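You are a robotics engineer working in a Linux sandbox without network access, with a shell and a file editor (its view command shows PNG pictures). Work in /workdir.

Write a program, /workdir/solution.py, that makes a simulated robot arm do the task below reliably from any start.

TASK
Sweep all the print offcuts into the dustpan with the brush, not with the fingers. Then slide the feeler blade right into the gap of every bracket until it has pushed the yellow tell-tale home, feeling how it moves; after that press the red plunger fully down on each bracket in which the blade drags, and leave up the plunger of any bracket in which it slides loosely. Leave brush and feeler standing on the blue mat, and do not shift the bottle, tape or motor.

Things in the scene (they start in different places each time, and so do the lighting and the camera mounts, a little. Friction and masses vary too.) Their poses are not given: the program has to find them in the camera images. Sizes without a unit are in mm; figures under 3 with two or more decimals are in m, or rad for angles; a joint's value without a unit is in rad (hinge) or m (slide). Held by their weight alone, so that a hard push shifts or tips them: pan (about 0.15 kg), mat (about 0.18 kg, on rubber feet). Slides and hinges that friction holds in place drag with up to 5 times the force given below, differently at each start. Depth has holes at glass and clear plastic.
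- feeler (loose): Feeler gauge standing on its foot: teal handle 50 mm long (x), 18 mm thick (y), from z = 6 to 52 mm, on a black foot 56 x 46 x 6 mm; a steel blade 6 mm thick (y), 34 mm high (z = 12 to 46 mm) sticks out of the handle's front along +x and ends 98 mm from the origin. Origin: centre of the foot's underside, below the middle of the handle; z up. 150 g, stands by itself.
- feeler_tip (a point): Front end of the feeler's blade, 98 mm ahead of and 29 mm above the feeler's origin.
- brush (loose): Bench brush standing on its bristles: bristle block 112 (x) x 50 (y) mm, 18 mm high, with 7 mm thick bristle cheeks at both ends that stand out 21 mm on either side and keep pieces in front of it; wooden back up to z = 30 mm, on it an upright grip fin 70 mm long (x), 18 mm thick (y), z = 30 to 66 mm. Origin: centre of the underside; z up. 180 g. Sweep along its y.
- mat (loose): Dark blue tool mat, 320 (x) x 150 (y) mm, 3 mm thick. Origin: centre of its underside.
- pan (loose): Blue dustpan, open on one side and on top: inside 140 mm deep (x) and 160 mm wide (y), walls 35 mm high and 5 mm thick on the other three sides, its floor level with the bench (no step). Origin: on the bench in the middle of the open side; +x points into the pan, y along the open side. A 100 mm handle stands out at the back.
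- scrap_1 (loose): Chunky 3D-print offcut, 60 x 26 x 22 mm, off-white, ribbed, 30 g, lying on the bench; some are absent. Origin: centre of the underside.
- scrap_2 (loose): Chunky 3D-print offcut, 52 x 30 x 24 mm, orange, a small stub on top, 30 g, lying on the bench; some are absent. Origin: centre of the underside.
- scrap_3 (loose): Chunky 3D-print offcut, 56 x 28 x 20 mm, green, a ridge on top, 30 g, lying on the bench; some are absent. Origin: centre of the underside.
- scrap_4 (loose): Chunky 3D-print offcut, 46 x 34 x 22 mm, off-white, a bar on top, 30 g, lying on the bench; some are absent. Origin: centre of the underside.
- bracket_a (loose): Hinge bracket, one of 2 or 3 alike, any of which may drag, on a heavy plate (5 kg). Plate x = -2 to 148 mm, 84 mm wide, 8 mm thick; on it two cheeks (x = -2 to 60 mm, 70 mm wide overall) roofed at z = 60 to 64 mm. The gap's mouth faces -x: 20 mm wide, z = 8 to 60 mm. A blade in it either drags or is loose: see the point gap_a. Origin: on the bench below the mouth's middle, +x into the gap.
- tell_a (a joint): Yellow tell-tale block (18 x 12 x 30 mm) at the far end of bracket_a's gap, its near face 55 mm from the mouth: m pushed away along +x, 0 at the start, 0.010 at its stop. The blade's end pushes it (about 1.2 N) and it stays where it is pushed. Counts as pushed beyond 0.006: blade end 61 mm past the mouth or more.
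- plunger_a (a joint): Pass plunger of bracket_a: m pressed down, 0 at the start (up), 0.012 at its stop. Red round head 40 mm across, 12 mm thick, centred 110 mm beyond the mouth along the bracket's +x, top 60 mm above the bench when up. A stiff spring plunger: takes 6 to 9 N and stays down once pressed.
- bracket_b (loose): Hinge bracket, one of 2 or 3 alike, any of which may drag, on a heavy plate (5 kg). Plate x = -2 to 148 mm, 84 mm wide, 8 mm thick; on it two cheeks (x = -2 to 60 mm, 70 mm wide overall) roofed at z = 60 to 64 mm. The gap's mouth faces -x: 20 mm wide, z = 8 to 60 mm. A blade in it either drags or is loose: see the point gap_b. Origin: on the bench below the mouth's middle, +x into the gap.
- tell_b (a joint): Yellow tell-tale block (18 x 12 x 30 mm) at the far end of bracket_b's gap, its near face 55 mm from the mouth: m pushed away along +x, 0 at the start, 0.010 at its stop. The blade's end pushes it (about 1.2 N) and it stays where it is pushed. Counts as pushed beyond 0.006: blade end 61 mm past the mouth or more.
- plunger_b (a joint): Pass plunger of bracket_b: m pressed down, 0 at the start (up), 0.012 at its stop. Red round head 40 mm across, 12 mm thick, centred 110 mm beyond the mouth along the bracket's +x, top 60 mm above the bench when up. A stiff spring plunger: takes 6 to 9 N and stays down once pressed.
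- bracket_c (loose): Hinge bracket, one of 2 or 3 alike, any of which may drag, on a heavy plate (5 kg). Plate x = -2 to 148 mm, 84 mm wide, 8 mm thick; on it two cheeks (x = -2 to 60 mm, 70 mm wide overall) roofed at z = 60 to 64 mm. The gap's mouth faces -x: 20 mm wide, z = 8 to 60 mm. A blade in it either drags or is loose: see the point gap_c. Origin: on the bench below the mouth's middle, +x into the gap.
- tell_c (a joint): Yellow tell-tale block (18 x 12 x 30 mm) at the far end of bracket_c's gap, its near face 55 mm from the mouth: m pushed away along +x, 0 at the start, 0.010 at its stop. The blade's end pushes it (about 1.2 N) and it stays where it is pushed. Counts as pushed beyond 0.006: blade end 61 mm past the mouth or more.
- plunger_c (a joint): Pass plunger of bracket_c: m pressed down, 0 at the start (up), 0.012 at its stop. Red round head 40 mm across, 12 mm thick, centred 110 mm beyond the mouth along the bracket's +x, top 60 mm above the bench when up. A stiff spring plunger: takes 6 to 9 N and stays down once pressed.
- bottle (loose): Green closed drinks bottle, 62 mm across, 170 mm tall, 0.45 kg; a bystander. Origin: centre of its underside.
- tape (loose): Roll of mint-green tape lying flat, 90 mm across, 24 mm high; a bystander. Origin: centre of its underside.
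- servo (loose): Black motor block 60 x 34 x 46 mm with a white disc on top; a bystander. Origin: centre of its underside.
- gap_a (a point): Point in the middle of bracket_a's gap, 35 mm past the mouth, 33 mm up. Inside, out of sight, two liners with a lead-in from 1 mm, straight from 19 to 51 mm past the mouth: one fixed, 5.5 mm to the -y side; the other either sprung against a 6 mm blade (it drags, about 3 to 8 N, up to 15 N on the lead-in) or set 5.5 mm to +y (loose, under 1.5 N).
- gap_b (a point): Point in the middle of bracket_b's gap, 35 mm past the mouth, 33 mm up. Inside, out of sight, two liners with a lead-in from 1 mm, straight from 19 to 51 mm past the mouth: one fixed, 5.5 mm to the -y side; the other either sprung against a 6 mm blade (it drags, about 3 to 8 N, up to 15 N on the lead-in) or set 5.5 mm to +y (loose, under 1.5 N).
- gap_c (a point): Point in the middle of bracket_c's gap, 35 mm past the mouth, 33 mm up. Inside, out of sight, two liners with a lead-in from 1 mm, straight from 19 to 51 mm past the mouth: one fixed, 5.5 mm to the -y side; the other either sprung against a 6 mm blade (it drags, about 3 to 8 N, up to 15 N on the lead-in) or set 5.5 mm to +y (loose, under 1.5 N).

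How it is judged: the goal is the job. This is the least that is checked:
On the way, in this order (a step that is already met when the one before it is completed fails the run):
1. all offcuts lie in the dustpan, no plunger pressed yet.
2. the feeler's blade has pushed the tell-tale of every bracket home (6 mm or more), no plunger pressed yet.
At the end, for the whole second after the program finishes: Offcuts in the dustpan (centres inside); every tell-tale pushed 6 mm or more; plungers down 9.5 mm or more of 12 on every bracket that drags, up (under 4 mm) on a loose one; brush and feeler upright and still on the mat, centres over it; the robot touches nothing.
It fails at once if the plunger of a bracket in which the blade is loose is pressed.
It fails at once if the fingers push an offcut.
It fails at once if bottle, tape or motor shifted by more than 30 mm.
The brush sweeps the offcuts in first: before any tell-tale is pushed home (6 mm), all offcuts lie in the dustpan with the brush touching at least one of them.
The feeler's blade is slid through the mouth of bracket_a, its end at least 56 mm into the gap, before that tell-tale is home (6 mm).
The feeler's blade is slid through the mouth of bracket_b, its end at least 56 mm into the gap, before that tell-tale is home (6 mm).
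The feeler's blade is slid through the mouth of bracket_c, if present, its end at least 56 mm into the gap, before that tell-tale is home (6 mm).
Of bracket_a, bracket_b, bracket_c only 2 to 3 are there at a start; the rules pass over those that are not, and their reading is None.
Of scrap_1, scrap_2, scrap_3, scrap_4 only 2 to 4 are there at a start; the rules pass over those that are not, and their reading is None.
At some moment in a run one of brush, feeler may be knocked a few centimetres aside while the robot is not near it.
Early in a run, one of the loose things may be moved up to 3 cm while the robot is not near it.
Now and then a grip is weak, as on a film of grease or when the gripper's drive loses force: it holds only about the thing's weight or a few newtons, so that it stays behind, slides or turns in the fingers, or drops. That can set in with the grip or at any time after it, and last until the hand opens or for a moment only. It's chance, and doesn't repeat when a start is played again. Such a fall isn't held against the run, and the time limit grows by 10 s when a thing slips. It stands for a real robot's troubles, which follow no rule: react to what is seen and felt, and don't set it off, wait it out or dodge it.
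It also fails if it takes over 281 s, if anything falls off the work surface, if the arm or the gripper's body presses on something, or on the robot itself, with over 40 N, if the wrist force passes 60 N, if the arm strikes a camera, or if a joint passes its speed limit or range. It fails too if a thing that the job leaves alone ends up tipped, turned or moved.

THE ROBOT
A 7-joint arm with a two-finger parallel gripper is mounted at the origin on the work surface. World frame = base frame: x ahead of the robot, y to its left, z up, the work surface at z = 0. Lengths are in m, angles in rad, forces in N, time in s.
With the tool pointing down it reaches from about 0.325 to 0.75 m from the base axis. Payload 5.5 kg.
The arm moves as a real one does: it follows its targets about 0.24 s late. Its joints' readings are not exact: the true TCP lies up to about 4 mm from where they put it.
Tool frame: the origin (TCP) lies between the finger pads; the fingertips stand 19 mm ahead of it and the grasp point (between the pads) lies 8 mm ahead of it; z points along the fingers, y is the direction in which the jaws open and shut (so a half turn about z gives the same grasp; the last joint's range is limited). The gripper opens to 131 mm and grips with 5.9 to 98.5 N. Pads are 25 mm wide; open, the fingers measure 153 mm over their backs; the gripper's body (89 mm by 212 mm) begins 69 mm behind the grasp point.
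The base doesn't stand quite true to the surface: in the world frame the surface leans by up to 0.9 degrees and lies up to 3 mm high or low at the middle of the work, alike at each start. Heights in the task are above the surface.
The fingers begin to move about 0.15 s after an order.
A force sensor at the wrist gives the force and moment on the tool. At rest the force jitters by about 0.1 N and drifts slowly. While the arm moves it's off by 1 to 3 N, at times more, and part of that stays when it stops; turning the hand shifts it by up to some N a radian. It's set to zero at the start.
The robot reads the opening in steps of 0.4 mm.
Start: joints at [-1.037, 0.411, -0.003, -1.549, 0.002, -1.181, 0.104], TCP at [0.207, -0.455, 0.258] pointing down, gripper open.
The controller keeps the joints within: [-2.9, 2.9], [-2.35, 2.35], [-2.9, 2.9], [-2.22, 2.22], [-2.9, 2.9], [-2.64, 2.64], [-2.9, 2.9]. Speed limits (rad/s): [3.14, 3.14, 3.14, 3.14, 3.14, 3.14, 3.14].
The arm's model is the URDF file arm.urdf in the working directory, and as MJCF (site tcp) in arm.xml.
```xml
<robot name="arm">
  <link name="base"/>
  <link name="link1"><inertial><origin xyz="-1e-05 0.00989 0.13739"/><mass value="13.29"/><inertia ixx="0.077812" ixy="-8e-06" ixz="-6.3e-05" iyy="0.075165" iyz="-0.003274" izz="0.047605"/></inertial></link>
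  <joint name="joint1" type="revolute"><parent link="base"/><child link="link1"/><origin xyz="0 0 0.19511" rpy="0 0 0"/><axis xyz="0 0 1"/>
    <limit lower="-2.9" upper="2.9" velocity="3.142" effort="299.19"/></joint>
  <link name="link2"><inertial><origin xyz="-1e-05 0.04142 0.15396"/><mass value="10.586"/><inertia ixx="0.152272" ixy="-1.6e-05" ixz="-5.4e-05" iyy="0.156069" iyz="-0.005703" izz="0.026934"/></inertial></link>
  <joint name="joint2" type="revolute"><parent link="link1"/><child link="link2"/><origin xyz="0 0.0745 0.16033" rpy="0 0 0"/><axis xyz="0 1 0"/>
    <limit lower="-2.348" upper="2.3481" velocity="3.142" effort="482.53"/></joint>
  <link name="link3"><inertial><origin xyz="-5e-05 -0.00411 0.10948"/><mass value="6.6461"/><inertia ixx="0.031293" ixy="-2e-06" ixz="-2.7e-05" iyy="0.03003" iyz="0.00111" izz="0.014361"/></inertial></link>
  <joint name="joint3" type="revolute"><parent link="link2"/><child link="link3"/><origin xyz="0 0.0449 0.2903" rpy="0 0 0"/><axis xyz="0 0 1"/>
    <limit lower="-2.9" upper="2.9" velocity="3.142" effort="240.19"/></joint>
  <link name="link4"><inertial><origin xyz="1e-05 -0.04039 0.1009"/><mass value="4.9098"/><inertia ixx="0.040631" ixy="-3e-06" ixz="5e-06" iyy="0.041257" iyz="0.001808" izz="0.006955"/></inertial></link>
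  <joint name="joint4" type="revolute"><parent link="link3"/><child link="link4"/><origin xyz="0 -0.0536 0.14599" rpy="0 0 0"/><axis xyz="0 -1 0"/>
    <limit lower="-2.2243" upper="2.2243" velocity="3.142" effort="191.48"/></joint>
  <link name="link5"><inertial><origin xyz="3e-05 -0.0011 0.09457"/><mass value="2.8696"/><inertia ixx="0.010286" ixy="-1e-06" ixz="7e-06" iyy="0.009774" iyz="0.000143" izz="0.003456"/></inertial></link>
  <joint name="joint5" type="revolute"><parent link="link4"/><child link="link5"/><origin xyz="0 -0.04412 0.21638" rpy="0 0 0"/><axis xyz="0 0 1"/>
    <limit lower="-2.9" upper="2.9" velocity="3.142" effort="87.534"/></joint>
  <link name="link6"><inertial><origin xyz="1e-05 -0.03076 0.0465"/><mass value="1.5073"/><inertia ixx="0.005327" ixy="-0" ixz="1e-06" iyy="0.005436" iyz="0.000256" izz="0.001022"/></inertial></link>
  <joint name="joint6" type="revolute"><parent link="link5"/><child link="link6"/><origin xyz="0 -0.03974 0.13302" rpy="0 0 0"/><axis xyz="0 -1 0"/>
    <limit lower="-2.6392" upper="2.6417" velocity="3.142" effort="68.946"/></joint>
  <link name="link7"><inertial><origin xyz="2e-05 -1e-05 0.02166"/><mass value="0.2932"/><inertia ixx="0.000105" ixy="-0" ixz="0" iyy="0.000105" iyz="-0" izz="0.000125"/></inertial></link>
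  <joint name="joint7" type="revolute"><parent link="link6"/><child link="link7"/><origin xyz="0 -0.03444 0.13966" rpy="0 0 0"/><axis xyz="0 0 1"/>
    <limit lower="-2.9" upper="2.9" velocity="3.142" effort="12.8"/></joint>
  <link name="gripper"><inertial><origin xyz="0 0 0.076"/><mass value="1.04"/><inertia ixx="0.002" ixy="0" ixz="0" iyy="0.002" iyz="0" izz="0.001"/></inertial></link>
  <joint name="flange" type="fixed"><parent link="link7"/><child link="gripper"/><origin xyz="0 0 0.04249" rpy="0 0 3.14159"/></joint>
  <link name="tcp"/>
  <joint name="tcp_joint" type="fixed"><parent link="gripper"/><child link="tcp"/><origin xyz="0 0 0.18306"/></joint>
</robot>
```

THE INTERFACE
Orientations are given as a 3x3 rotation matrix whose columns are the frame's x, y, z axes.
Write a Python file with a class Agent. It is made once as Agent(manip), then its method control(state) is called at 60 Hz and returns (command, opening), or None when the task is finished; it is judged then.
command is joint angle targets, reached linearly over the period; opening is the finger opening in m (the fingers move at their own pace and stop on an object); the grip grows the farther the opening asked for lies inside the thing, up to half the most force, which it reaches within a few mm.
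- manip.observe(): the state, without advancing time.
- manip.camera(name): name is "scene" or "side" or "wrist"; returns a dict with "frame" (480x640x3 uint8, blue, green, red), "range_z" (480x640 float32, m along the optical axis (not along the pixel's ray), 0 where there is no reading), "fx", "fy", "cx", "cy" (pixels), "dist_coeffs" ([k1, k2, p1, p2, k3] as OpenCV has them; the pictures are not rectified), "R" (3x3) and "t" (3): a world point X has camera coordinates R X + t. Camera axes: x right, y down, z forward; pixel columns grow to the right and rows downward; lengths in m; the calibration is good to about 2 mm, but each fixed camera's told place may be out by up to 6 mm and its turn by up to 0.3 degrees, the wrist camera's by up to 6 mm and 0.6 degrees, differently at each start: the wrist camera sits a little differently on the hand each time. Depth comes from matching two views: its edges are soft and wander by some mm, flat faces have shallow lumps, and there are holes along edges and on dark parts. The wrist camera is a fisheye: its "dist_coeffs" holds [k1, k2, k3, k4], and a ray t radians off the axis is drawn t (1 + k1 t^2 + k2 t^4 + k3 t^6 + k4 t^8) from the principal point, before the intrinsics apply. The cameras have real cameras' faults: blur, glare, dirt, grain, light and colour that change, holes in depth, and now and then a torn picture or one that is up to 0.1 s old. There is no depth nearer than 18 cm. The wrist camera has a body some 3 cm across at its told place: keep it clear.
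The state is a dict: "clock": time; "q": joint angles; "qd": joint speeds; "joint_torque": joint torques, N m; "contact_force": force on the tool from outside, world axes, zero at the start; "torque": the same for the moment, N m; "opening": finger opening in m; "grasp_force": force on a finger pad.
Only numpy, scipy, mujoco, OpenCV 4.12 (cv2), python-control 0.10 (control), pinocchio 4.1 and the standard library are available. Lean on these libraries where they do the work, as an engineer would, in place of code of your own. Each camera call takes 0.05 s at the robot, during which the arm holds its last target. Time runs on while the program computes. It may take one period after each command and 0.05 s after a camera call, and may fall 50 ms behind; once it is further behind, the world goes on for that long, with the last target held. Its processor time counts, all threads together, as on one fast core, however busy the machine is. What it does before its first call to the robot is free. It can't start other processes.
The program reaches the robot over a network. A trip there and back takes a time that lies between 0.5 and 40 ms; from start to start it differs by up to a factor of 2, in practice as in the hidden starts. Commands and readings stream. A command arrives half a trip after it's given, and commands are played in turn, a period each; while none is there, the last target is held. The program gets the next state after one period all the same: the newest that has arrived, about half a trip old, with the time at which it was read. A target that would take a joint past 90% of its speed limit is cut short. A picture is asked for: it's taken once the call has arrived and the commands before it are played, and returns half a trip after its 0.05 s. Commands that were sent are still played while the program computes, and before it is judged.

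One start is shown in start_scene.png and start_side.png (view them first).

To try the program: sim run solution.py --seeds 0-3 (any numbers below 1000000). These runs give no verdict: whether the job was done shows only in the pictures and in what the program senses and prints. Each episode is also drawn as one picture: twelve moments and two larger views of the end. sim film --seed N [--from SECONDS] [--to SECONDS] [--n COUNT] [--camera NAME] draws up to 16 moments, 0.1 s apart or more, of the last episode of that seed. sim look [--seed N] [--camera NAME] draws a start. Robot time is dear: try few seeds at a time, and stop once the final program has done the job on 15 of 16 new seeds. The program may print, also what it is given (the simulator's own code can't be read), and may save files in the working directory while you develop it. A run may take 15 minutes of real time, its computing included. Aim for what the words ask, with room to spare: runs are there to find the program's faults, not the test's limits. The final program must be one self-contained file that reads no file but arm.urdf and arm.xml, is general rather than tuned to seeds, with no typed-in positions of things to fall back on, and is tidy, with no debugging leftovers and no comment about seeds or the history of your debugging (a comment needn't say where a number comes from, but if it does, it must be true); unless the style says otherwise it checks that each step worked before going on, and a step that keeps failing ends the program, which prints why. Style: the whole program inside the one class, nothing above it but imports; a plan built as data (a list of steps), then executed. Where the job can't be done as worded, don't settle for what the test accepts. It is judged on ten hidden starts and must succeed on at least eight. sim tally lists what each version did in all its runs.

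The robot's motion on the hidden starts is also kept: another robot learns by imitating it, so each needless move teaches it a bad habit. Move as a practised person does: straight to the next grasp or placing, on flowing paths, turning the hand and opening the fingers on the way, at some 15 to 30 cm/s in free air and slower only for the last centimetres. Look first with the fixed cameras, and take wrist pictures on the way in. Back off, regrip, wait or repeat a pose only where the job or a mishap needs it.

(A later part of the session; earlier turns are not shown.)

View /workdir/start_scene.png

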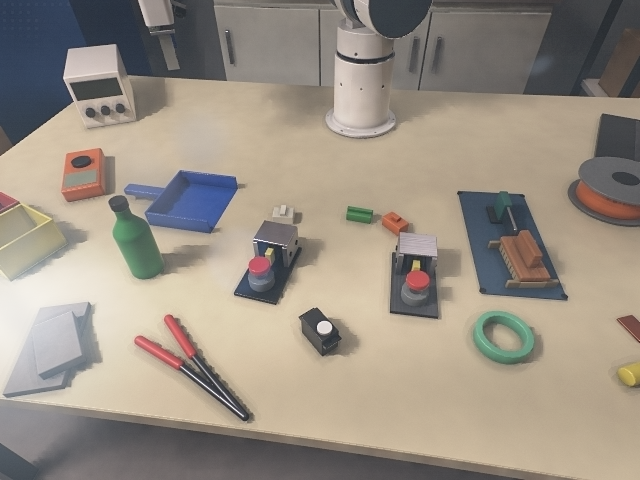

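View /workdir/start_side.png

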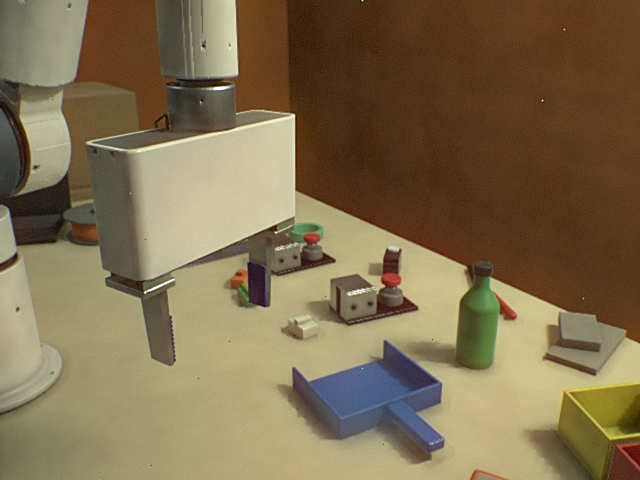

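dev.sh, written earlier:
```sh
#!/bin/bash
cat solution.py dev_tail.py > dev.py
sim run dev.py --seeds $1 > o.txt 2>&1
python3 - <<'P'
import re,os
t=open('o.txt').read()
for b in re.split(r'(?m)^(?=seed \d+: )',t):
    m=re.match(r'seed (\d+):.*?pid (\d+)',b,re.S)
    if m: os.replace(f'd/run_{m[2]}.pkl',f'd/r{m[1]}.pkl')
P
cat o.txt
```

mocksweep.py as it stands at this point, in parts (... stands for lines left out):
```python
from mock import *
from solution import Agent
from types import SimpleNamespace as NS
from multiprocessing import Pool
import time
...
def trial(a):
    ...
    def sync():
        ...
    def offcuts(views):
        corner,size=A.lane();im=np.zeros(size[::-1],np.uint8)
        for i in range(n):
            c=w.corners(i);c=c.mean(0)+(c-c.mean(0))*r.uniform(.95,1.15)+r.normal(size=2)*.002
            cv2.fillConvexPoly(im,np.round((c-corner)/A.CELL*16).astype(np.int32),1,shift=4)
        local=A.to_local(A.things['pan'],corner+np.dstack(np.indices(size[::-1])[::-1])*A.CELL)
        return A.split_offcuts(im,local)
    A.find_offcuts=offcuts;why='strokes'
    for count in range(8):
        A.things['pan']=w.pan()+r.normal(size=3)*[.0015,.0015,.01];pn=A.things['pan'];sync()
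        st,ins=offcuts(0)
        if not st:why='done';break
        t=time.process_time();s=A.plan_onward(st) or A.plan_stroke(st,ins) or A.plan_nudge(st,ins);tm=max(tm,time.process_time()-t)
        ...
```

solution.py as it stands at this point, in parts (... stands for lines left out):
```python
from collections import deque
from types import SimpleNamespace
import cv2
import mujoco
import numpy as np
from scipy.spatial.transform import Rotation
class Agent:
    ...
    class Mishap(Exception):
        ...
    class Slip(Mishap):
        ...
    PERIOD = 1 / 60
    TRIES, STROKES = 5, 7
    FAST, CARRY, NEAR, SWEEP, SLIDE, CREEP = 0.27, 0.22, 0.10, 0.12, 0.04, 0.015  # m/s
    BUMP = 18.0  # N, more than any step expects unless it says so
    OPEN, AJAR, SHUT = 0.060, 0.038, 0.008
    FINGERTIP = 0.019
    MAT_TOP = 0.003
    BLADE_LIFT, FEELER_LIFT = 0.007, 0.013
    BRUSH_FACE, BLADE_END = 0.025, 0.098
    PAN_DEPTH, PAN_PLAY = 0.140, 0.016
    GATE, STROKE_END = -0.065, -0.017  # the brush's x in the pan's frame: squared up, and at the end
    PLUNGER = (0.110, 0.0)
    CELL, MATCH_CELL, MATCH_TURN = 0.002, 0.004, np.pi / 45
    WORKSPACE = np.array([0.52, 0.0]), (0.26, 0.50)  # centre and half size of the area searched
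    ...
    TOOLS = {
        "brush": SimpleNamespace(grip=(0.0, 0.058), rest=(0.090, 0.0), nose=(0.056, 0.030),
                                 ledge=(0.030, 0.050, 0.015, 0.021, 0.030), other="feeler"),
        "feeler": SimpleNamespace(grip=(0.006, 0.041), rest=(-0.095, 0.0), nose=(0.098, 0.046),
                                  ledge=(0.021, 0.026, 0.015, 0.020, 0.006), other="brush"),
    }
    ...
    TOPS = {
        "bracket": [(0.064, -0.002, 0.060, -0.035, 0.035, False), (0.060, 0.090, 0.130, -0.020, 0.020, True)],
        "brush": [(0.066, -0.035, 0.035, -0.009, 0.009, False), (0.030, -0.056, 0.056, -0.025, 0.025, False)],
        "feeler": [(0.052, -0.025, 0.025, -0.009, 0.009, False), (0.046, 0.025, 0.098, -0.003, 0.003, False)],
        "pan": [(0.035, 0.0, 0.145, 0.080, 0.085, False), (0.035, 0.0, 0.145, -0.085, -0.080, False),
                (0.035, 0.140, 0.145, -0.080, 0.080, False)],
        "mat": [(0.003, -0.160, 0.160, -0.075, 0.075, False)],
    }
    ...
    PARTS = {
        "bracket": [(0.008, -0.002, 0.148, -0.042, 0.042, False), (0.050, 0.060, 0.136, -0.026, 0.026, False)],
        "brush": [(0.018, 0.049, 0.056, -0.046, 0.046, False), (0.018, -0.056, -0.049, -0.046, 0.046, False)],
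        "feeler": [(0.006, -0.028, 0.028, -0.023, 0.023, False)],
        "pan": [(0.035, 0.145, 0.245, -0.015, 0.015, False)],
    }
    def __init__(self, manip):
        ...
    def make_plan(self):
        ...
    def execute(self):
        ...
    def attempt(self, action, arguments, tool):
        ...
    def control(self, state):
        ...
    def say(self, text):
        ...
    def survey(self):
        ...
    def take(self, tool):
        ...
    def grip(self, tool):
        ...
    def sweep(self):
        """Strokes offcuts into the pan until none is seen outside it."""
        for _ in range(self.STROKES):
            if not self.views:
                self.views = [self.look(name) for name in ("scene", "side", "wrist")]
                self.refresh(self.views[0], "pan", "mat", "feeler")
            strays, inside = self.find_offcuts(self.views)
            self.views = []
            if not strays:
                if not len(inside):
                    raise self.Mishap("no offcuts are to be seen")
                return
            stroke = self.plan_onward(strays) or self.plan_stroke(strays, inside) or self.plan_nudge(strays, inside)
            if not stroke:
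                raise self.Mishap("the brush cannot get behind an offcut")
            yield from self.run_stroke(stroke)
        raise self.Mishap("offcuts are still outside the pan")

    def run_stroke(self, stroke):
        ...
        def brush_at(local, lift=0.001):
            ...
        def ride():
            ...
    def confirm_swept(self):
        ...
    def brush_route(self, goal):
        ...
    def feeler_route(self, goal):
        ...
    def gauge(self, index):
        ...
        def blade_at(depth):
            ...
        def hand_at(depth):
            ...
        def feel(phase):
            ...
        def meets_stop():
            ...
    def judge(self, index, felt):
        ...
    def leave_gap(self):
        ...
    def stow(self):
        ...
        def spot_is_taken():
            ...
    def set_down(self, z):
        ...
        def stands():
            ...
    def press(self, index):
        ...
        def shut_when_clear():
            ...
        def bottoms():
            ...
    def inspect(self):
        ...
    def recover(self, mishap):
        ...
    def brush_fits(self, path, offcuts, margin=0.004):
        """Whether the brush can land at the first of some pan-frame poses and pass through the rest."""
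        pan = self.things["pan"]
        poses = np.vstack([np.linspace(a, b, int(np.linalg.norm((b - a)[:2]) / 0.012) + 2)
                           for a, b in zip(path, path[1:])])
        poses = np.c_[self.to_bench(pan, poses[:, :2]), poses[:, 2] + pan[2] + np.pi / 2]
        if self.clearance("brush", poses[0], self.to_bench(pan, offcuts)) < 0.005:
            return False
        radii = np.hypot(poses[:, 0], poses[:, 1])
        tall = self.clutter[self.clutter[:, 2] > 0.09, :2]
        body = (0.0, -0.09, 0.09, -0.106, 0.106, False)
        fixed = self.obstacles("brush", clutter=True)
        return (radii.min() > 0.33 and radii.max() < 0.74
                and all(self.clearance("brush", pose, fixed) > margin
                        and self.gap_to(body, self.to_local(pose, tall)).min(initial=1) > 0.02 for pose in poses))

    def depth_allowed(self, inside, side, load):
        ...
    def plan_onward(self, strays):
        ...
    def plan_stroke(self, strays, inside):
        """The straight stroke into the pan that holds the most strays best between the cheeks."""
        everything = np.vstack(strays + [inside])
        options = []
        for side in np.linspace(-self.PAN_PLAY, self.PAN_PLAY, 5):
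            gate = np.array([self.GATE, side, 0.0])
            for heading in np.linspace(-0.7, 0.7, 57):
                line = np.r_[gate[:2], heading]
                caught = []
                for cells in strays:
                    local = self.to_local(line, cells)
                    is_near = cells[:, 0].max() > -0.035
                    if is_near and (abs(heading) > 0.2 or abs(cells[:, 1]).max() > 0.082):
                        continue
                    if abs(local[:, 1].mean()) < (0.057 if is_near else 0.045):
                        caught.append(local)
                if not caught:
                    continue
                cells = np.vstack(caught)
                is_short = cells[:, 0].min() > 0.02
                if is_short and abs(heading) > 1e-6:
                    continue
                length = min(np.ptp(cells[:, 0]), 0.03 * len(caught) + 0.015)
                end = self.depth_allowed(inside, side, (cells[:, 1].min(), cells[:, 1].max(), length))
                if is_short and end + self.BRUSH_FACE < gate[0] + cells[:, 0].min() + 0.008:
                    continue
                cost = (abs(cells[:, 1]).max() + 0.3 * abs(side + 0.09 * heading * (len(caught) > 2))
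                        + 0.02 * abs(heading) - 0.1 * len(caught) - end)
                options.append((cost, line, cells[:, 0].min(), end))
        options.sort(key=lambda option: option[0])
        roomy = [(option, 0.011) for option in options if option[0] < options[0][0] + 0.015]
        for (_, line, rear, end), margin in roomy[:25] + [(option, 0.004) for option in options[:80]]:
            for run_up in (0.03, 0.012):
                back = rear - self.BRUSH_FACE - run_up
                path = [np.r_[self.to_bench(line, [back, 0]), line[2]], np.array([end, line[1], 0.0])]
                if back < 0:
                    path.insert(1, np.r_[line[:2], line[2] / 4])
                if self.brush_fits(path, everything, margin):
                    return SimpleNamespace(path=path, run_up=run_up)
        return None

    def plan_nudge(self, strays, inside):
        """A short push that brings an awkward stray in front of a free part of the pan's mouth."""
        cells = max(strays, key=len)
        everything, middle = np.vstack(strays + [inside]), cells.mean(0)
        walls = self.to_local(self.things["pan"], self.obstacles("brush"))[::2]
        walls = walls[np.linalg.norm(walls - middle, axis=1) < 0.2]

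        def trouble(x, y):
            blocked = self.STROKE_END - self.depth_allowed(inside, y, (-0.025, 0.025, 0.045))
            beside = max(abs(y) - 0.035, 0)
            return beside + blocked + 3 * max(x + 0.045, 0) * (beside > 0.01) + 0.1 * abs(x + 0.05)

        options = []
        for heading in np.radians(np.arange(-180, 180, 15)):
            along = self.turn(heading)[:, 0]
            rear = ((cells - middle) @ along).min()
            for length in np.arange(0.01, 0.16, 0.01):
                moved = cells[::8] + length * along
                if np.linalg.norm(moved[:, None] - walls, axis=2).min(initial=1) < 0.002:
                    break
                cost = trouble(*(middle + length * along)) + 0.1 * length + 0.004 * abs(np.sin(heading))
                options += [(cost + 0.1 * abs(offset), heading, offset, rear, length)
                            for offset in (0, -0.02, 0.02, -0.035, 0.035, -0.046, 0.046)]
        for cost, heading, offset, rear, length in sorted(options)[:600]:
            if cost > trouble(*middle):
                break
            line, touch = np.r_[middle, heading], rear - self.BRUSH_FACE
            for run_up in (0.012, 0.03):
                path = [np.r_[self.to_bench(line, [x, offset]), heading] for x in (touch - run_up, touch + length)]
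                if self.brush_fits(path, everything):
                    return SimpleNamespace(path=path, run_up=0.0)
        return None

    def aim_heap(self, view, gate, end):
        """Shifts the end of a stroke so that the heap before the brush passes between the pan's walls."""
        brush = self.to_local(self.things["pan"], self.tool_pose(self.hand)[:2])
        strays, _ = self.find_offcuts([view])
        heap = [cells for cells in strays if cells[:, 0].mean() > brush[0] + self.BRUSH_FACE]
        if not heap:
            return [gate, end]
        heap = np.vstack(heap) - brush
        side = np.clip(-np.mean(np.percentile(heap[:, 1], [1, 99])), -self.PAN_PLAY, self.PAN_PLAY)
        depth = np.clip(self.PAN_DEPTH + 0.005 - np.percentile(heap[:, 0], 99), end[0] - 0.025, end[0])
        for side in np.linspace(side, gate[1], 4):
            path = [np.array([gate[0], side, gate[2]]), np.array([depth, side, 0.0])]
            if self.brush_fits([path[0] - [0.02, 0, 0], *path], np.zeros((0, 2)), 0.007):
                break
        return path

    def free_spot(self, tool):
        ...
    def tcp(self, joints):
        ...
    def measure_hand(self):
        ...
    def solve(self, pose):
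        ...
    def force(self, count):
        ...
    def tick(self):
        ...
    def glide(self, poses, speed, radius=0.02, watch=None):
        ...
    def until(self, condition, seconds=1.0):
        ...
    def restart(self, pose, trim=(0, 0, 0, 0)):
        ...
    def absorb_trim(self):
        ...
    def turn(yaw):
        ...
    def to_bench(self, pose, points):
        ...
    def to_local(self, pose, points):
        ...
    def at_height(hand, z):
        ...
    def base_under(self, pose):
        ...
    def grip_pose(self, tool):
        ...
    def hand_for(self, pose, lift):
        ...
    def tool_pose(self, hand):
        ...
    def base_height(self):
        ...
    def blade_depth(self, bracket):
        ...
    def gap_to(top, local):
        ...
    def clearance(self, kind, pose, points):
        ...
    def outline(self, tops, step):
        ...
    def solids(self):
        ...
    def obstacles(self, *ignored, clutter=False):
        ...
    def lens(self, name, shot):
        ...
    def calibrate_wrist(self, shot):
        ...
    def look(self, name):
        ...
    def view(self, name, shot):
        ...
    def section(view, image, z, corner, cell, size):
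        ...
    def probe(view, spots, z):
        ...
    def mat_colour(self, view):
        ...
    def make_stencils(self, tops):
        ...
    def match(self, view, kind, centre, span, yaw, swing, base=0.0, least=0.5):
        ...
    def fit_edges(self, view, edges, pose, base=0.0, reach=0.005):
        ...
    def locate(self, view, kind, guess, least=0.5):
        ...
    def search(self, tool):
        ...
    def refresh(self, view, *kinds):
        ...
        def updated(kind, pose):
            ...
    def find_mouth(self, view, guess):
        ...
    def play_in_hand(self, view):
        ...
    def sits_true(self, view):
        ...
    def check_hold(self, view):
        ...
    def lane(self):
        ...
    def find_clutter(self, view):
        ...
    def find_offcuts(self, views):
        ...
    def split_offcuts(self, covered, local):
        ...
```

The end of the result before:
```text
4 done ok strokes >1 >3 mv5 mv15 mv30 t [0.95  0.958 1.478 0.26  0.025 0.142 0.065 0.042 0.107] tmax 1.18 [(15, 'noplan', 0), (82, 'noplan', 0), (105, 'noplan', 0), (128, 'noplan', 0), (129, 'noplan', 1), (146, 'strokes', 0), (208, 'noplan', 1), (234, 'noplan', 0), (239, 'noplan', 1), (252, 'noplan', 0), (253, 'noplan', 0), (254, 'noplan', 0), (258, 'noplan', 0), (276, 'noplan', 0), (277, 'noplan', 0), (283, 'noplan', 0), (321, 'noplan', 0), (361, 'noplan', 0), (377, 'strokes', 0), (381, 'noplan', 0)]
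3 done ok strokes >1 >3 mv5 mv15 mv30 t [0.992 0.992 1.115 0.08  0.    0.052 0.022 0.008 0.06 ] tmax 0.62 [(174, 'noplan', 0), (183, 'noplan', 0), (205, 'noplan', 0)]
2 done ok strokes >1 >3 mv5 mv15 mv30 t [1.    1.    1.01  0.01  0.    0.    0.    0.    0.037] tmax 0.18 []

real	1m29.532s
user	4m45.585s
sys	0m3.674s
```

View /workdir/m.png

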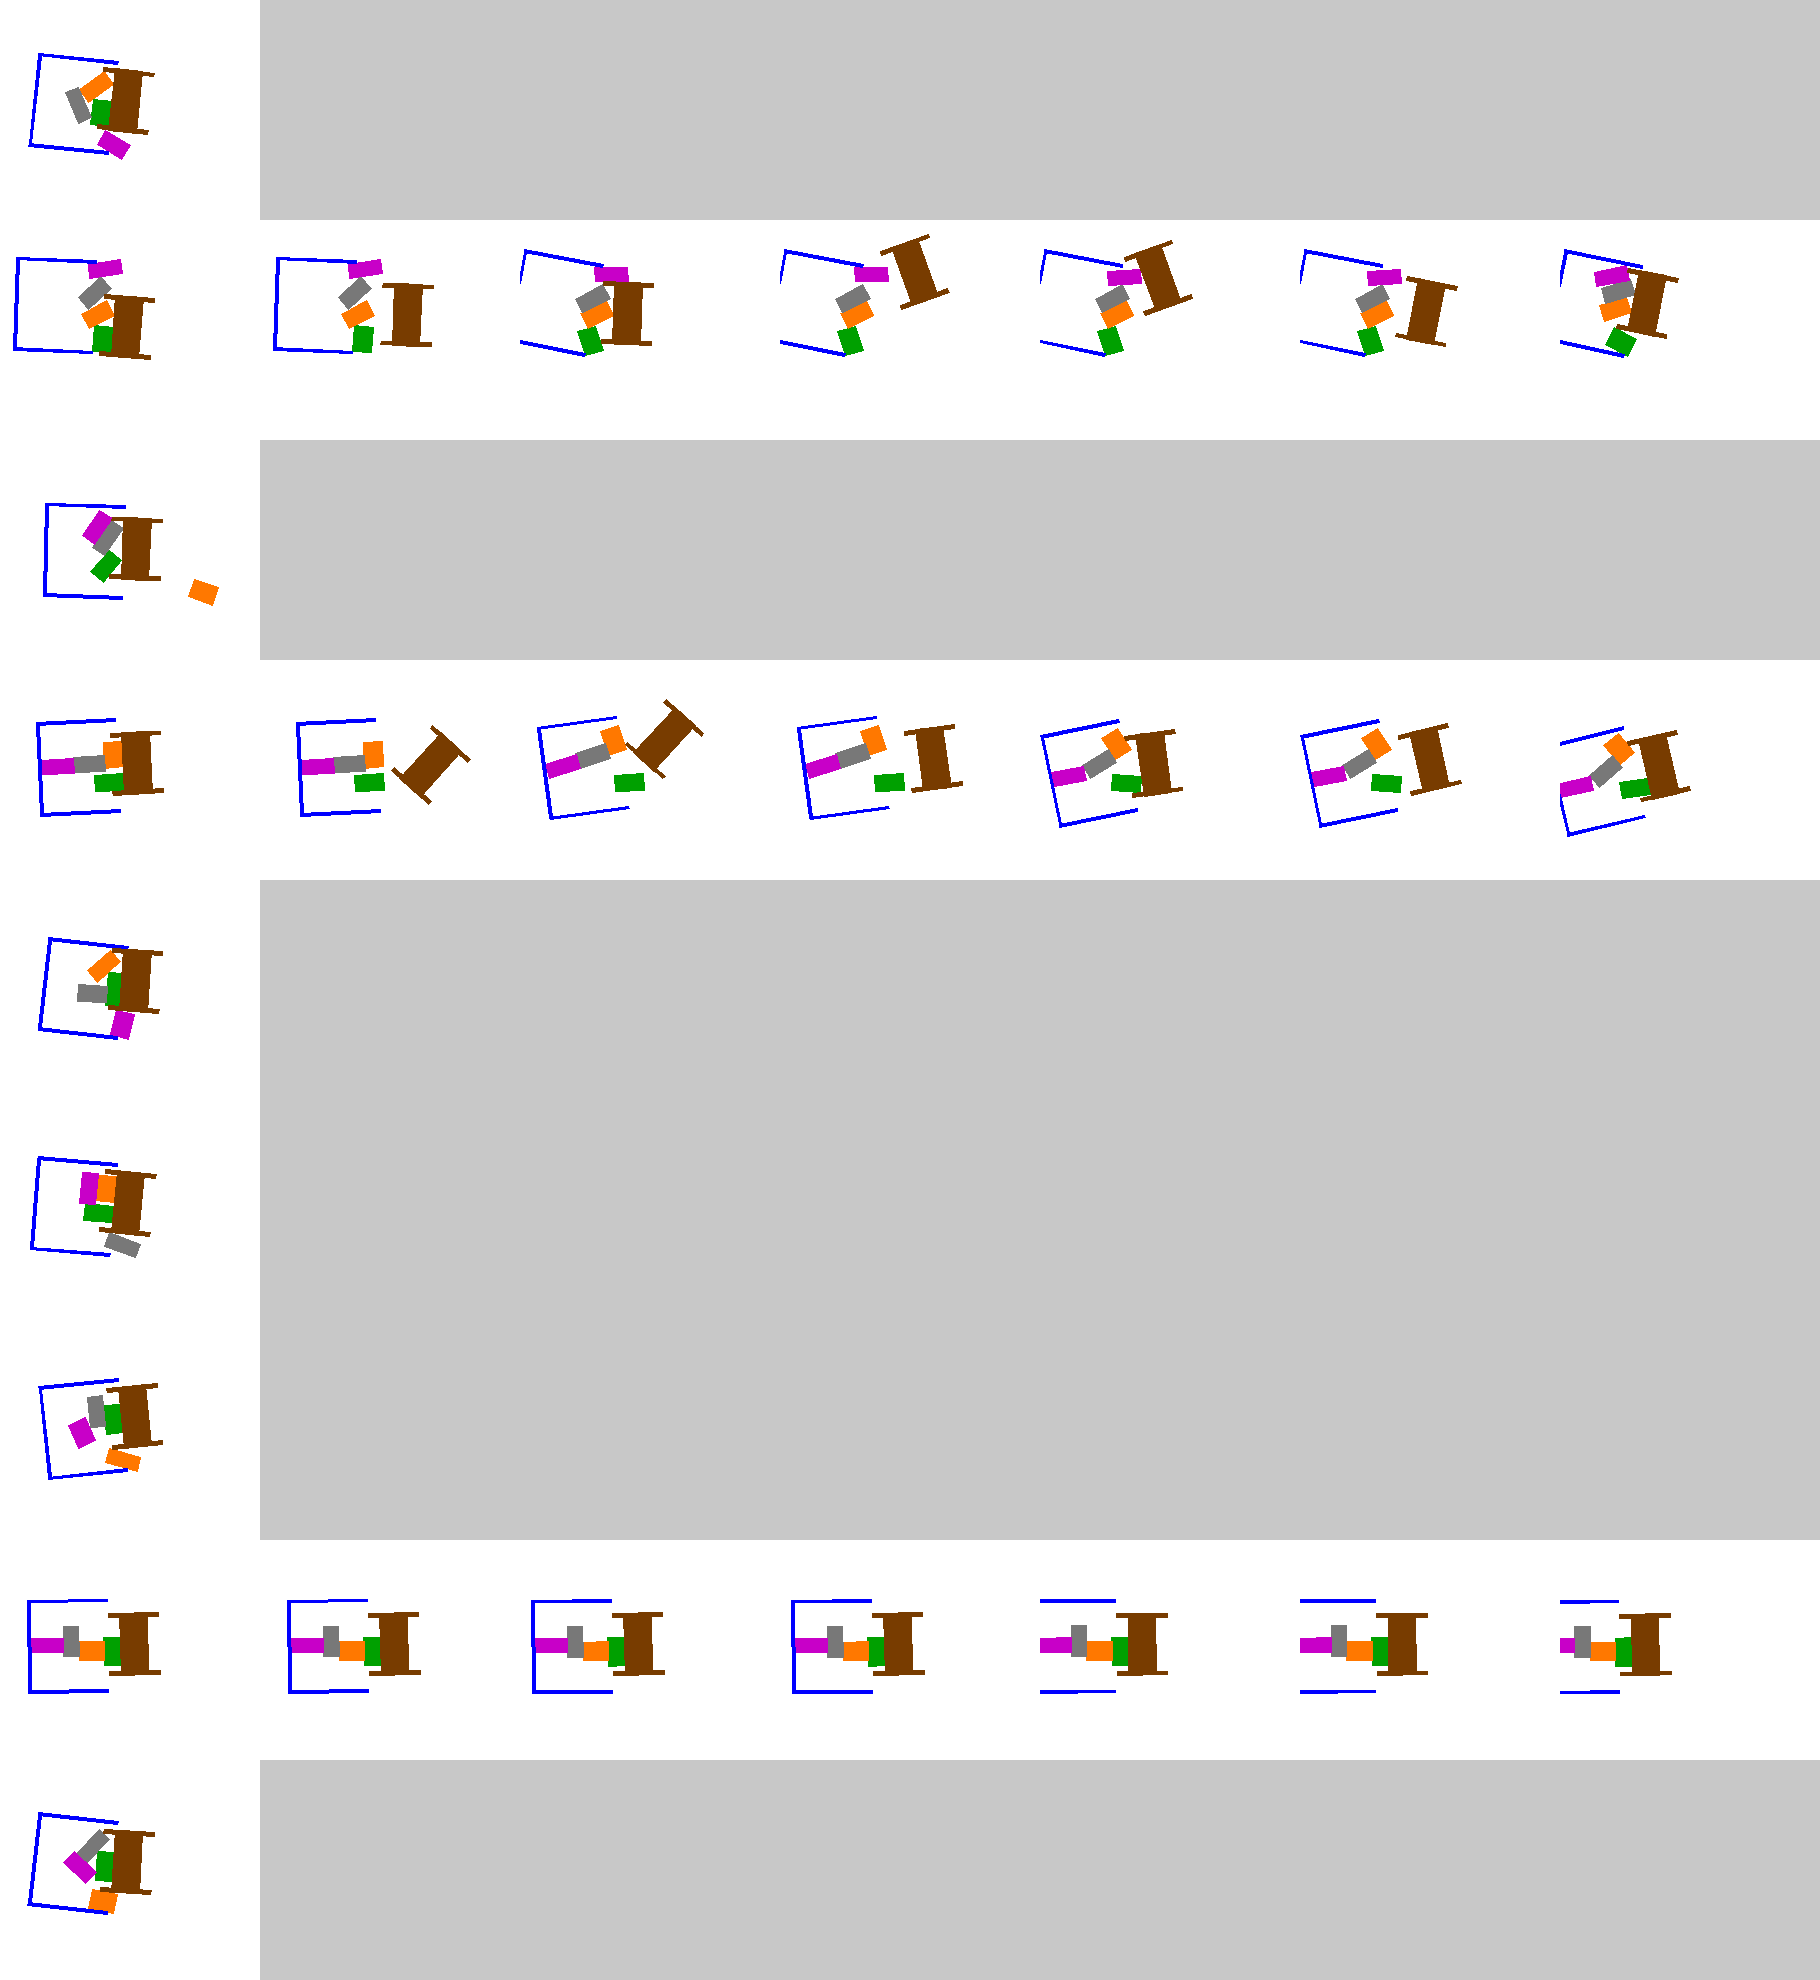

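```bash
cd /workdir; python3 - <<'E'
exec(open('ed.py').read())
rep("        for _ in range(self.STROKES):\n            if not self.views","        for count in range(self.STROKES):\n            if not self.views")
rep("""            stroke = self.plan_onward(strays) or self.plan_stroke(strays, inside) or self.plan_nudge(strays, inside)
""","""            stroke = (count == 0 and self.plan_onward(strays) or self.plan_stroke(strays, inside)
                      or self.plan_nudge(strays, inside))
""")
rep("end[0] - 0.025, end[0])","gate[0], end[0])")
block("    def plan_nudge","    def aim_heap",'''    def plan_nudge(self, strays, inside):
        """A short push, with the brush's face or its end, that brings a stray before free room in the pan."""
        cells = max(strays, key=len)
        everything, middle = np.vstack(strays + [inside]), cells.mean(0)
        brackets = self.to_local(self.things["pan"], self.obstacles("pan", *self.TOOLS))

        def trouble(x, y):
            blocked = self.STROKE_END - self.depth_allowed(inside, y, (-0.025, 0.025, 0.045))
            beside = max(abs(y) - 0.035, 0)
            return beside + blocked + 2 * max(x + 0.03, 0) * (abs(y) > 0.078) + 0.1 * abs(x + 0.05)

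        def crowding(shift):
            points = cells[::6] + shift
            return max(sum((self.gap_to(wall, points) < 0.002).mean() for wall in self.TOPS["pan"]),
                       float(np.linalg.norm(brackets - middle - shift, axis=1).min() < 0.03))

        options = []
        for heading in np.radians(np.arange(-180, 180, 15)):
            along = self.turn(heading)[:, 0]
            pushes = []
            for length in np.arange(0.01, 0.16, 0.01):
                if crowding(length * along) > crowding(0 * along) + 0.03:
                    break
                pushes.append((trouble(*(middle + length * along)) + 0.1 * length + 0.004 * abs(np.sin(heading)), length))
            for cost, length in sorted(pushes)[:3]:
                if cost < trouble(*middle):
                    options += [(cost + 0.1 * abs(offset) + 0.012 * endwise, heading, offset, length, endwise)
                                for offset in (0, -0.02, 0.02, -0.035, 0.035, -0.05, 0.05) for endwise in (0, 1)]
        for _, heading, offset, length, endwise in sorted(options):
            line = np.r_[self.to_bench(np.r_[middle, heading], [0, offset]), heading]
            x, y = self.to_local(line, cells).T
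            reach = np.where(abs(y) < 0.046, 0.056, -1) if endwise else np.select([abs(y) < 0.049, abs(y) < 0.056], [0.025, 0.046], -1)
            touch = (x - reach).min()
            path = [np.r_[self.to_bench(line, [along, 0]), heading + endwise * np.pi / 2]
                    for along in (touch - 0.011, touch + length)]
            if self.brush_fits(path, everything):
                return SimpleNamespace(path=path, run_up=0.0)
        return None

''')
save()
t=open('mocksweep.py').read()
t=t.replace("A.plan_onward(st) or ","")
open('mocksweep.py','w').write(t)
E
time OMP_NUM_THREADS=1 python3 mocksweep.py
```

View /workdir/m.png

```text
4 done ok strokes >1 >3 mv5 mv15 mv30 t [0.962 0.968 1.488 0.28  0.025 0.135 0.062 0.045 0.083] tmax 0.54 [(82, 'noplan', 0), (105, 'noplan', 0), (128, 'noplan', 0), (189, 'strokes', 1), (252, 'noplan', 0), (253, 'noplan', 0), (254, 'noplan', 0), (255, 'noplan', 1), (258, 'noplan', 0), (276, 'noplan', 0), (277, 'noplan', 0), (283, 'noplan', 0), (321, 'noplan', 0), (361, 'noplan', 0), (381, 'noplan', 0)]
3 done ok strokes >1 >3 mv5 mv15 mv30 t [0.995 0.995 1.128 0.082 0.002 0.055 0.025 0.01  0.051] tmax 0.32 [(174, 'noplan', 0), (183, 'noplan', 0)]
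2 done ok strokes >1 >3 mv5 mv15 mv30 t [1.    1.    1.02  0.01  0.    0.    0.    0.    0.031] tmax 0.09 []

real	1m17.726s
user	4m20.210s
sys	0m2.765s
```

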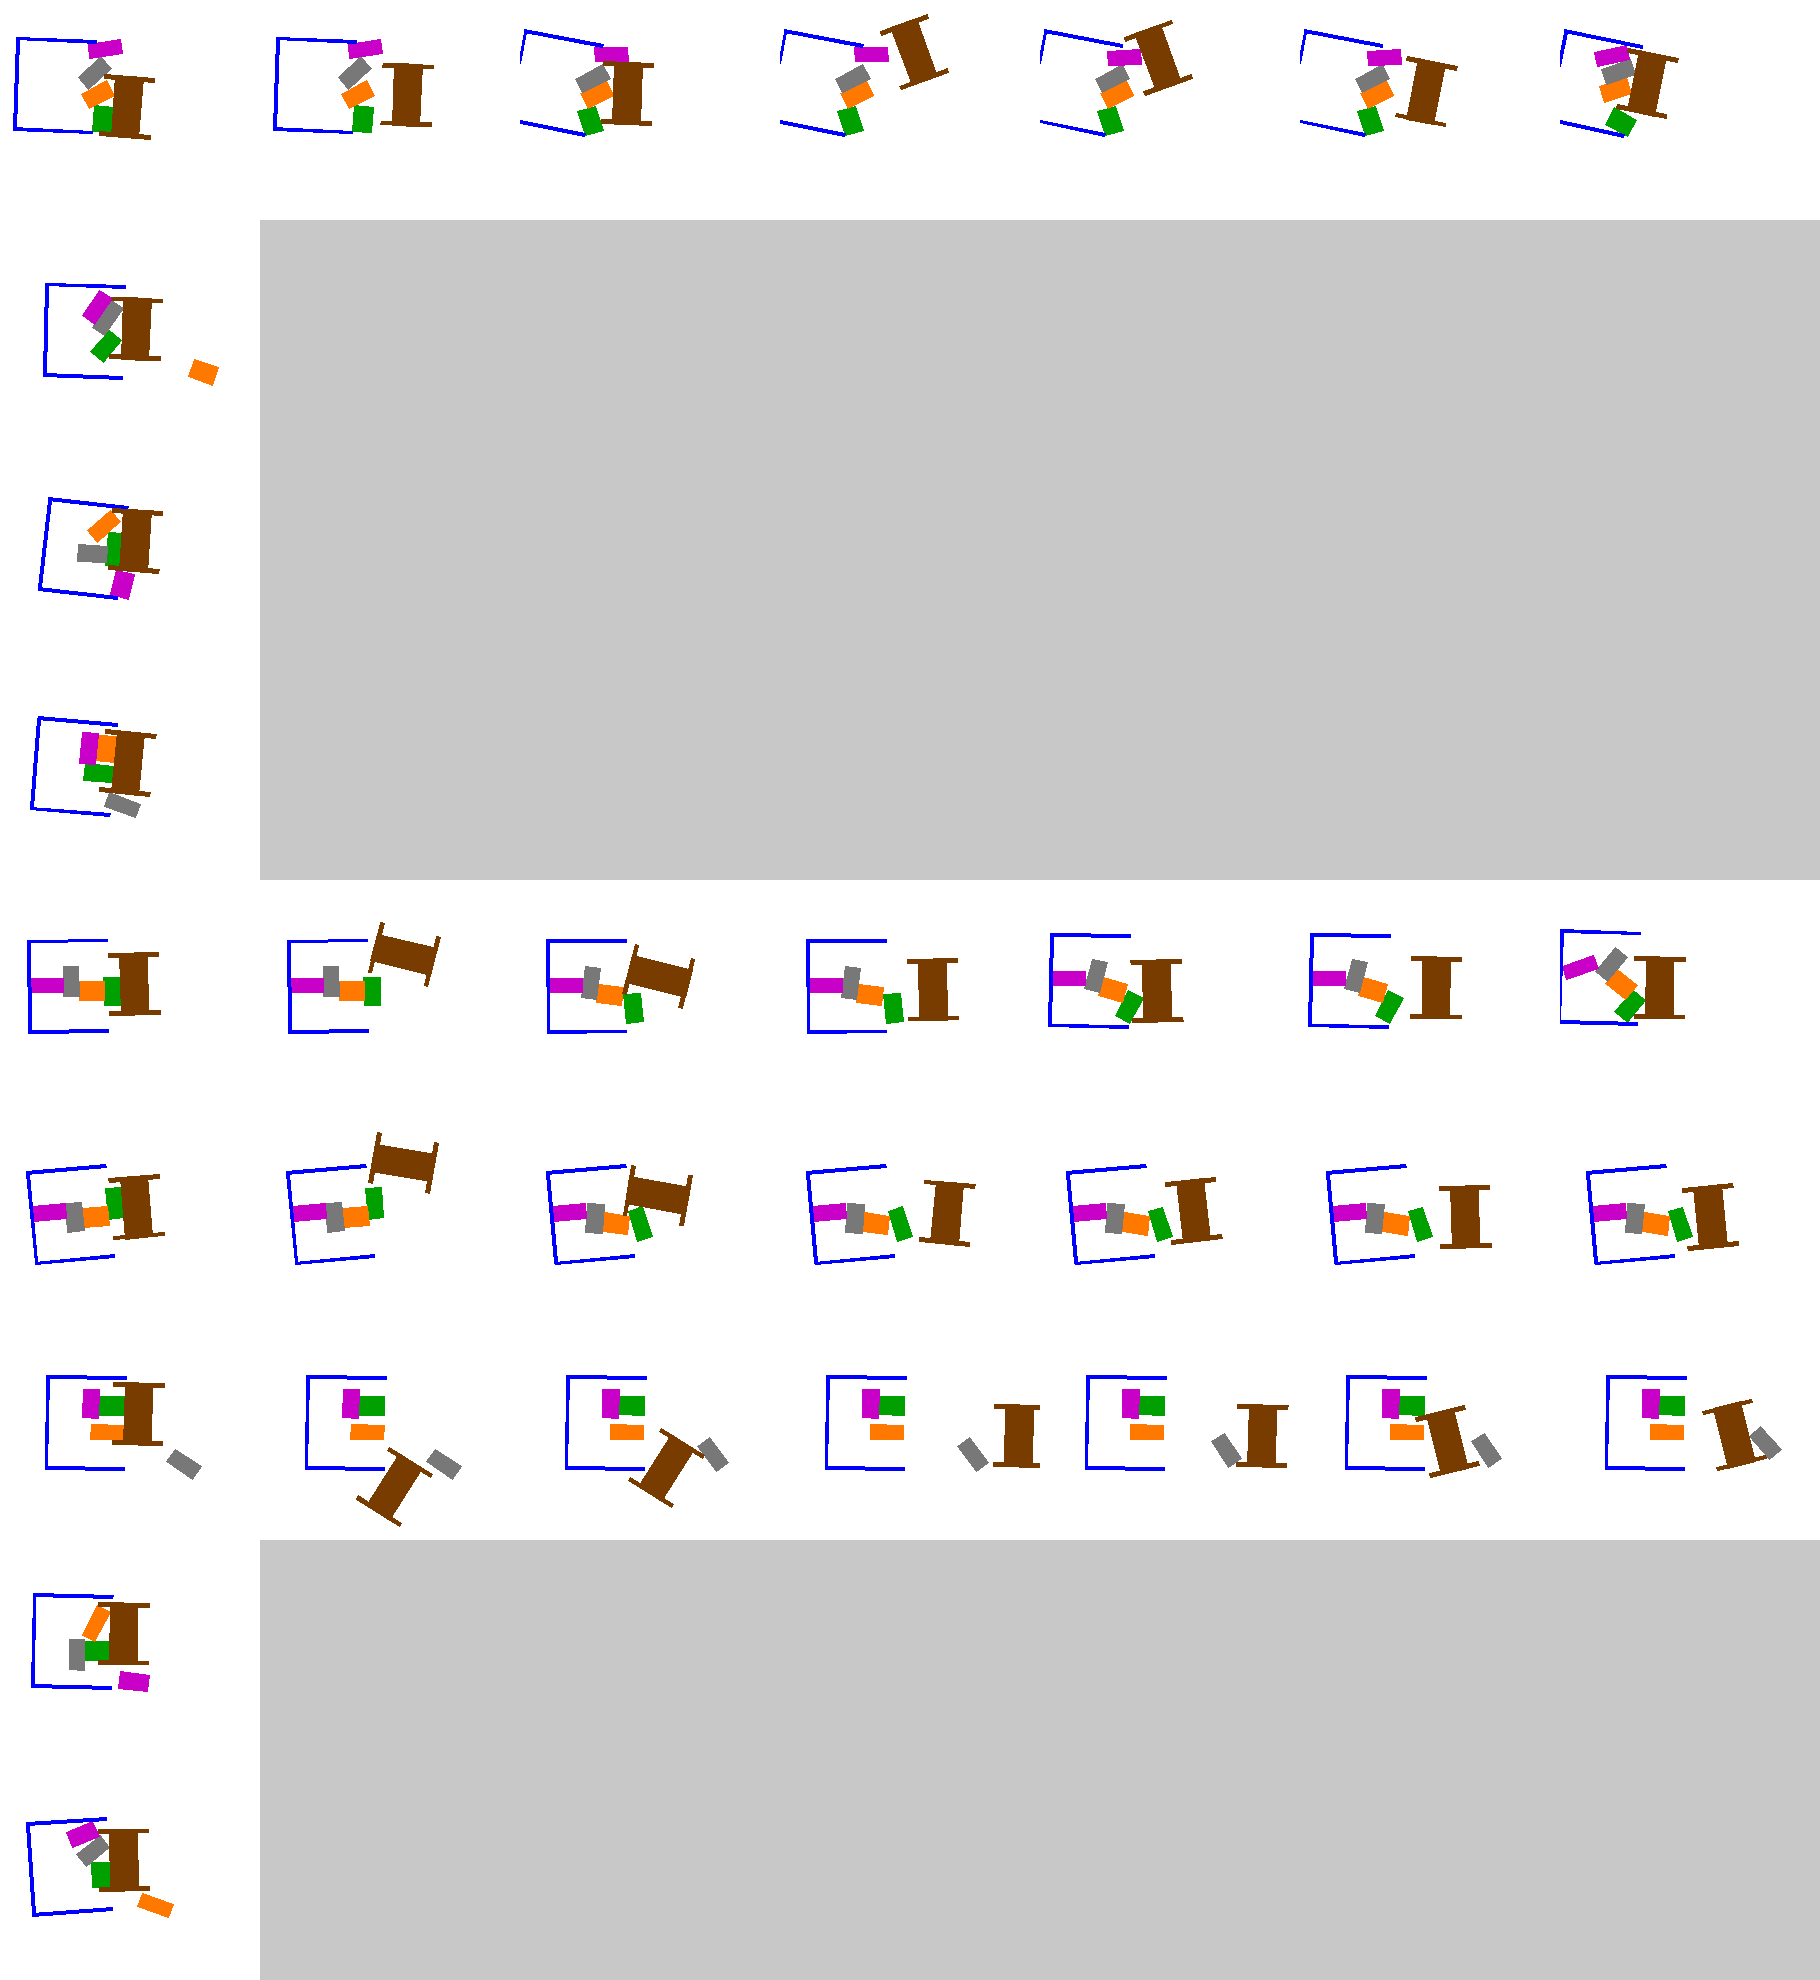

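```bash
cd /workdir; python3 - <<'E'
exec(open('ed.py').read())
rep("tall = self.clutter[self.clutter[:, 2] > 0.09, :2]","tall = self.clutter[self.clutter[:, 2] > 0.10, :2]")
rep("body = (0.0, -0.09, 0.09, -0.106, 0.106, False)","body = (0.0, -0.045, 0.045, -0.106, 0.106, False)")
rep("tall)).min(initial=1) > 0.02 for","tall)).min(initial=1) > 0.025 for")
rep("if is_short and end + self.BRUSH_FACE < gate[0] + cells[:, 0].min() + 0.008:","if end + self.BRUSH_FACE < max(gate[0] + cells[:, 0].min() + 0.008, -0.02):")
save()
E
OMP_NUM_THREADS=1 python3 mocksweep.py; ./dev.sh 0; ./dev.sh 12-13
```

```text
4 done ok strokes >1 >3 mv5 mv15 mv30 t [0.978 0.978 1.505 0.29  0.028 0.135 0.062 0.045 0.089] tmax 0.56 [(82, 'noplan', 0), (105, 'noplan', 0), (252, 'noplan', 0), (254, 'noplan', 0), (276, 'noplan', 0), (277, 'noplan', 0), (283, 'noplan', 0), (361, 'noplan', 0), (381, 'noplan', 0)]
3 done ok strokes >1 >3 mv5 mv15 mv30 t [0.995 0.995 1.128 0.082 0.002 0.055 0.025 0.01  0.06 ] tmax 0.37 [(174, 'noplan', 0), (183, 'noplan', 0)]
2 done ok strokes >1 >3 mv5 mv15 mv30 t [1.    1.    1.02  0.01  0.    0.    0.    0.    0.037] tmax 0.1 []
seed 0: ran (25.47 s, 0.38 s of it while the program computed)
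  peaks (forces smoothed over 0.04 s; joint_speed as a share of its limit): {'wrist_N': 50.03, 'joint_speed': 0.27}
  printed:
       0.0 s  found 2 brackets
       4.4 s     locate wrist brush [-1.5  4.2 52.5]
       5.4 s     locate scene feeler None
       5.9 s     play brush [ 0.  -0.3] x=0.0 z=59.7 floor -2.4/-2.4
       5.9 s     offcuts [(1992, [-134.0, -10.0]), (1836, [-221.0, -3.0]), (1948, [-305.0, -5.0]), (2000, [-382.0, 4.0])] inside 0 pan [ 0.4789 -0.2731 -1.5237]
       5.9 s     stroke [[-0.461, 0.0, 0.0], [-0.065, 0.0, 0.0], [-0.02, 0.0, 0.0]]
       7.3 s     play brush [ 0.5 -0.5] x=-0.0 z=59.7 floor -2.2/-2.4
       8.7 s  sweep: the hand met resistance
      10.8 s     locate wrist brush [-0.2  0.5 16.3]
      12.3 s     play brush [0.  0.1] x=0.0 z=58.1 floor -2.3/-2.3
      12.3 s     offcuts [(2068, [-133.0, -8.0]), (1788, [-221.0, -3.0]), (3828, [-323.0, -3.0])] inside 0 pan [ 0.4789 -0.2731 -1.5237]
      12.3 s     stroke [[-0.406, 0.006, 0.016], [-0.065, 0.006, 0.004], [-0.017, 0.006, 0.0]]
      12.7 s  sweep: the hand met resistance
      14.3 s     locate wrist brush [-2.5  0.9 22. ]
      15.8 s     play brush [0.  0.2] x=0.0 z=58.3 floor -2.4/-2.4
      15.8 s     offcuts [(1876, [-134.0, -11.0]), (1720, [-221.0, -5.0]), (3888, [-324.0, -3.0])] inside 0 pan [ 0.4789 -0.2731 -1.5237]
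      15.8 s     stroke [[-0.408, 0.0, 0.043], [-0.065, 0.0, 0.011], [-0.017, 0.0, 0.0]]
      16.2 s  sweep: the hand met resistance
      17.8 s     locate wrist brush [-2.8  1.1 22. ]
      19.2 s     play brush [0.  0.1] x=0.0 z=58.2 floor -2.4/-2.4
      19.2 s     offcuts [(1936, [-133.0, -10.0]), (1756, [-221.0, -4.0]), (3960, [-324.0, -2.0])] inside 0 pan [ 0.4789 -0.2731 -1.5237]
      19.2 s     stroke [[-0.407, -0.005, 0.066], [-0.065, -0.005, 0.017], [-0.017, -0.005, 0.0]]
      19.6 s  sweep: the hand met resistance
      22.1 s     locate wrist brush [-0.4 -0.4 19.5]
      23.5 s     play brush [0.  0.2] x=0.0 z=58.3 floor -2.4/-2.4
      23.5 s     offcuts [(1980, [-132.0, -11.0]), (1736, [-221.0, -5.0]), (3848, [-325.0, -2.0])] inside 0 pan [ 0.4789 -0.2731 -1.5237]
      23.5 s     stroke [[-0.412, -0.006, 0.091], [-0.065, -0.006, 0.023], [-0.017, -0.006, 0.0]]
      23.9 s  sweep: the hand met resistance
      23.9 s  giving up, 'sweep' failed 5 times, lastly because the hand met resistance
    pid 23829
seed 0 drawn, picture: /workdir/pics/film_27_0.png
1 run
seed 12: ran (13.67 s, 0.17 s of it while the program computed)
  peaks (forces smoothed over 0.04 s; joint_speed as a share of its limit): {'wrist_N': 54.44, 'joint_speed': 0.26}
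  printed:
       0.0 s  found 2 brackets
       4.3 s     locate wrist brush [-2.8  4.  42.7]
       5.3 s     locate scene mat None
       5.3 s     locate scene feeler None
       5.8 s     play brush [ 0.  -0.4] x=0.0 z=57.9 floor -4.2/-4.2
       5.8 s     offcuts [(2220, [-161.0, 1.0]), (1932, [-237.0, -12.0]), (1768, [-316.0, -8.0]), (1928, [-413.0, -20.0])] inside 0 pan [ 0.4708 -0.2944 -1.628 ]
       5.8 s     stroke [[-0.499, -0.022, 0.05], [-0.065, 0.0, 0.012], [-0.02, 0.0, 0.0]]
       7.1 s     play brush [ 0.  -0.6] x=-0.0 z=57.9 floor -4.0/-4.2
       8.2 s  sweep: the hand met resistance
      10.4 s     locate wrist brush [ 0.9  0.1 16.6]
      11.9 s     play brush [-0.5 -0. ] x=0.0 z=58.4 floor -4.4/-4.4
      11.9 s     offcuts [(2240, [-161.0, 1.0]), (2084, [-237.0, -11.0]), (1736, [-316.0, -10.0]), (2124, [-392.0, -14.0])] inside 0 pan [ 0.4708 -0.2944 -1.628 ]
      11.9 s     stroke [[-0.472, -0.016, 0.064], [-0.065, -0.016, 0.016], [-0.017, -0.016, 0.0]]
      12.2 s  sweep: the hand met resistance
    DEV FORCE STOP
    pid 26016
seed 13: ran (16.46 s, 0.23 s of it while the program computed)
  peaks (forces smoothed over 0.04 s; joint_speed as a share of its limit): {'wrist_N': 58.28, 'joint_speed': 0.29}
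  printed:
       0.0 s  found 2 brackets
       4.4 s     locate wrist brush [ -5.8   7.6 -20.8]
       5.5 s     locate scene feeler None
       5.9 s     play brush [ 0.5 -0.6] x=0.0 z=57.8 floor -4.9/-4.9
       5.9 s     offcuts [(2036, [-126.0, -7.0]), (1836, [-219.0, 7.0]), (1948, [-304.0, -35.0]), (2060, [-390.0, -25.0])] inside 0 pan [ 0.4655 -0.2727 -1.652 ]
       5.9 s     stroke [[-0.464, -0.03, 0.075], [-0.065, 0.0, 0.019], [-0.02, 0.0, 0.0]]
       7.4 s     play brush [-0.5 -0.9] x=-0.5 z=57.8 floor -4.9/-4.9
       8.5 s  sweep: the hand met resistance
      10.4 s     locate wrist brush [-0.2  0.1 23. ]
      11.9 s     play brush [ 0.  -0.2] x=0.0 z=58.3 floor -4.9/-4.9
      11.9 s     offcuts [(2284, [-127.0, -6.0]), (1992, [-221.0, 8.0]), (1964, [-305.0, -35.0]), (1828, [-375.0, -22.0])] inside 0 pan [ 0.4655 -0.2727 -1.652 ]
      11.9 s     stroke [[-0.437, -0.026, 0.095], [-0.065, -0.016, 0.024], [-0.017, -0.016, 0.0]]
      12.0 s  sweep: the grip on the brush went weak
      13.1 s     locate wrist brush [-0.9 -1.1 17.8]
      14.6 s     play brush [ 0.5 -0.2] x=0.0 z=58.2 floor -4.9/-4.9
      14.6 s     offcuts [(2288, [-129.0, -6.0]), (2212, [-223.0, 6.0]), (2000, [-304.0, -35.0]), (1960, [-375.0, -25.0])] inside 0 pan [ 0.4655 -0.2727 -1.652 ]
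      14.6 s     stroke [[-0.436, -0.026, 0.112], [-0.065, -0.016, 0.028], [-0.017, -0.016, 0.0]]
      15.0 s  sweep: the hand met resistance
      15.1 s  sweep: the hand met resistance
    DEV FORCE STOP
    pid 26017
seed 12 drawn, picture: /workdir/pics/film_29_12.png
seed 13 drawn, picture: /workdir/pics/film_29_13.png
2 run
```

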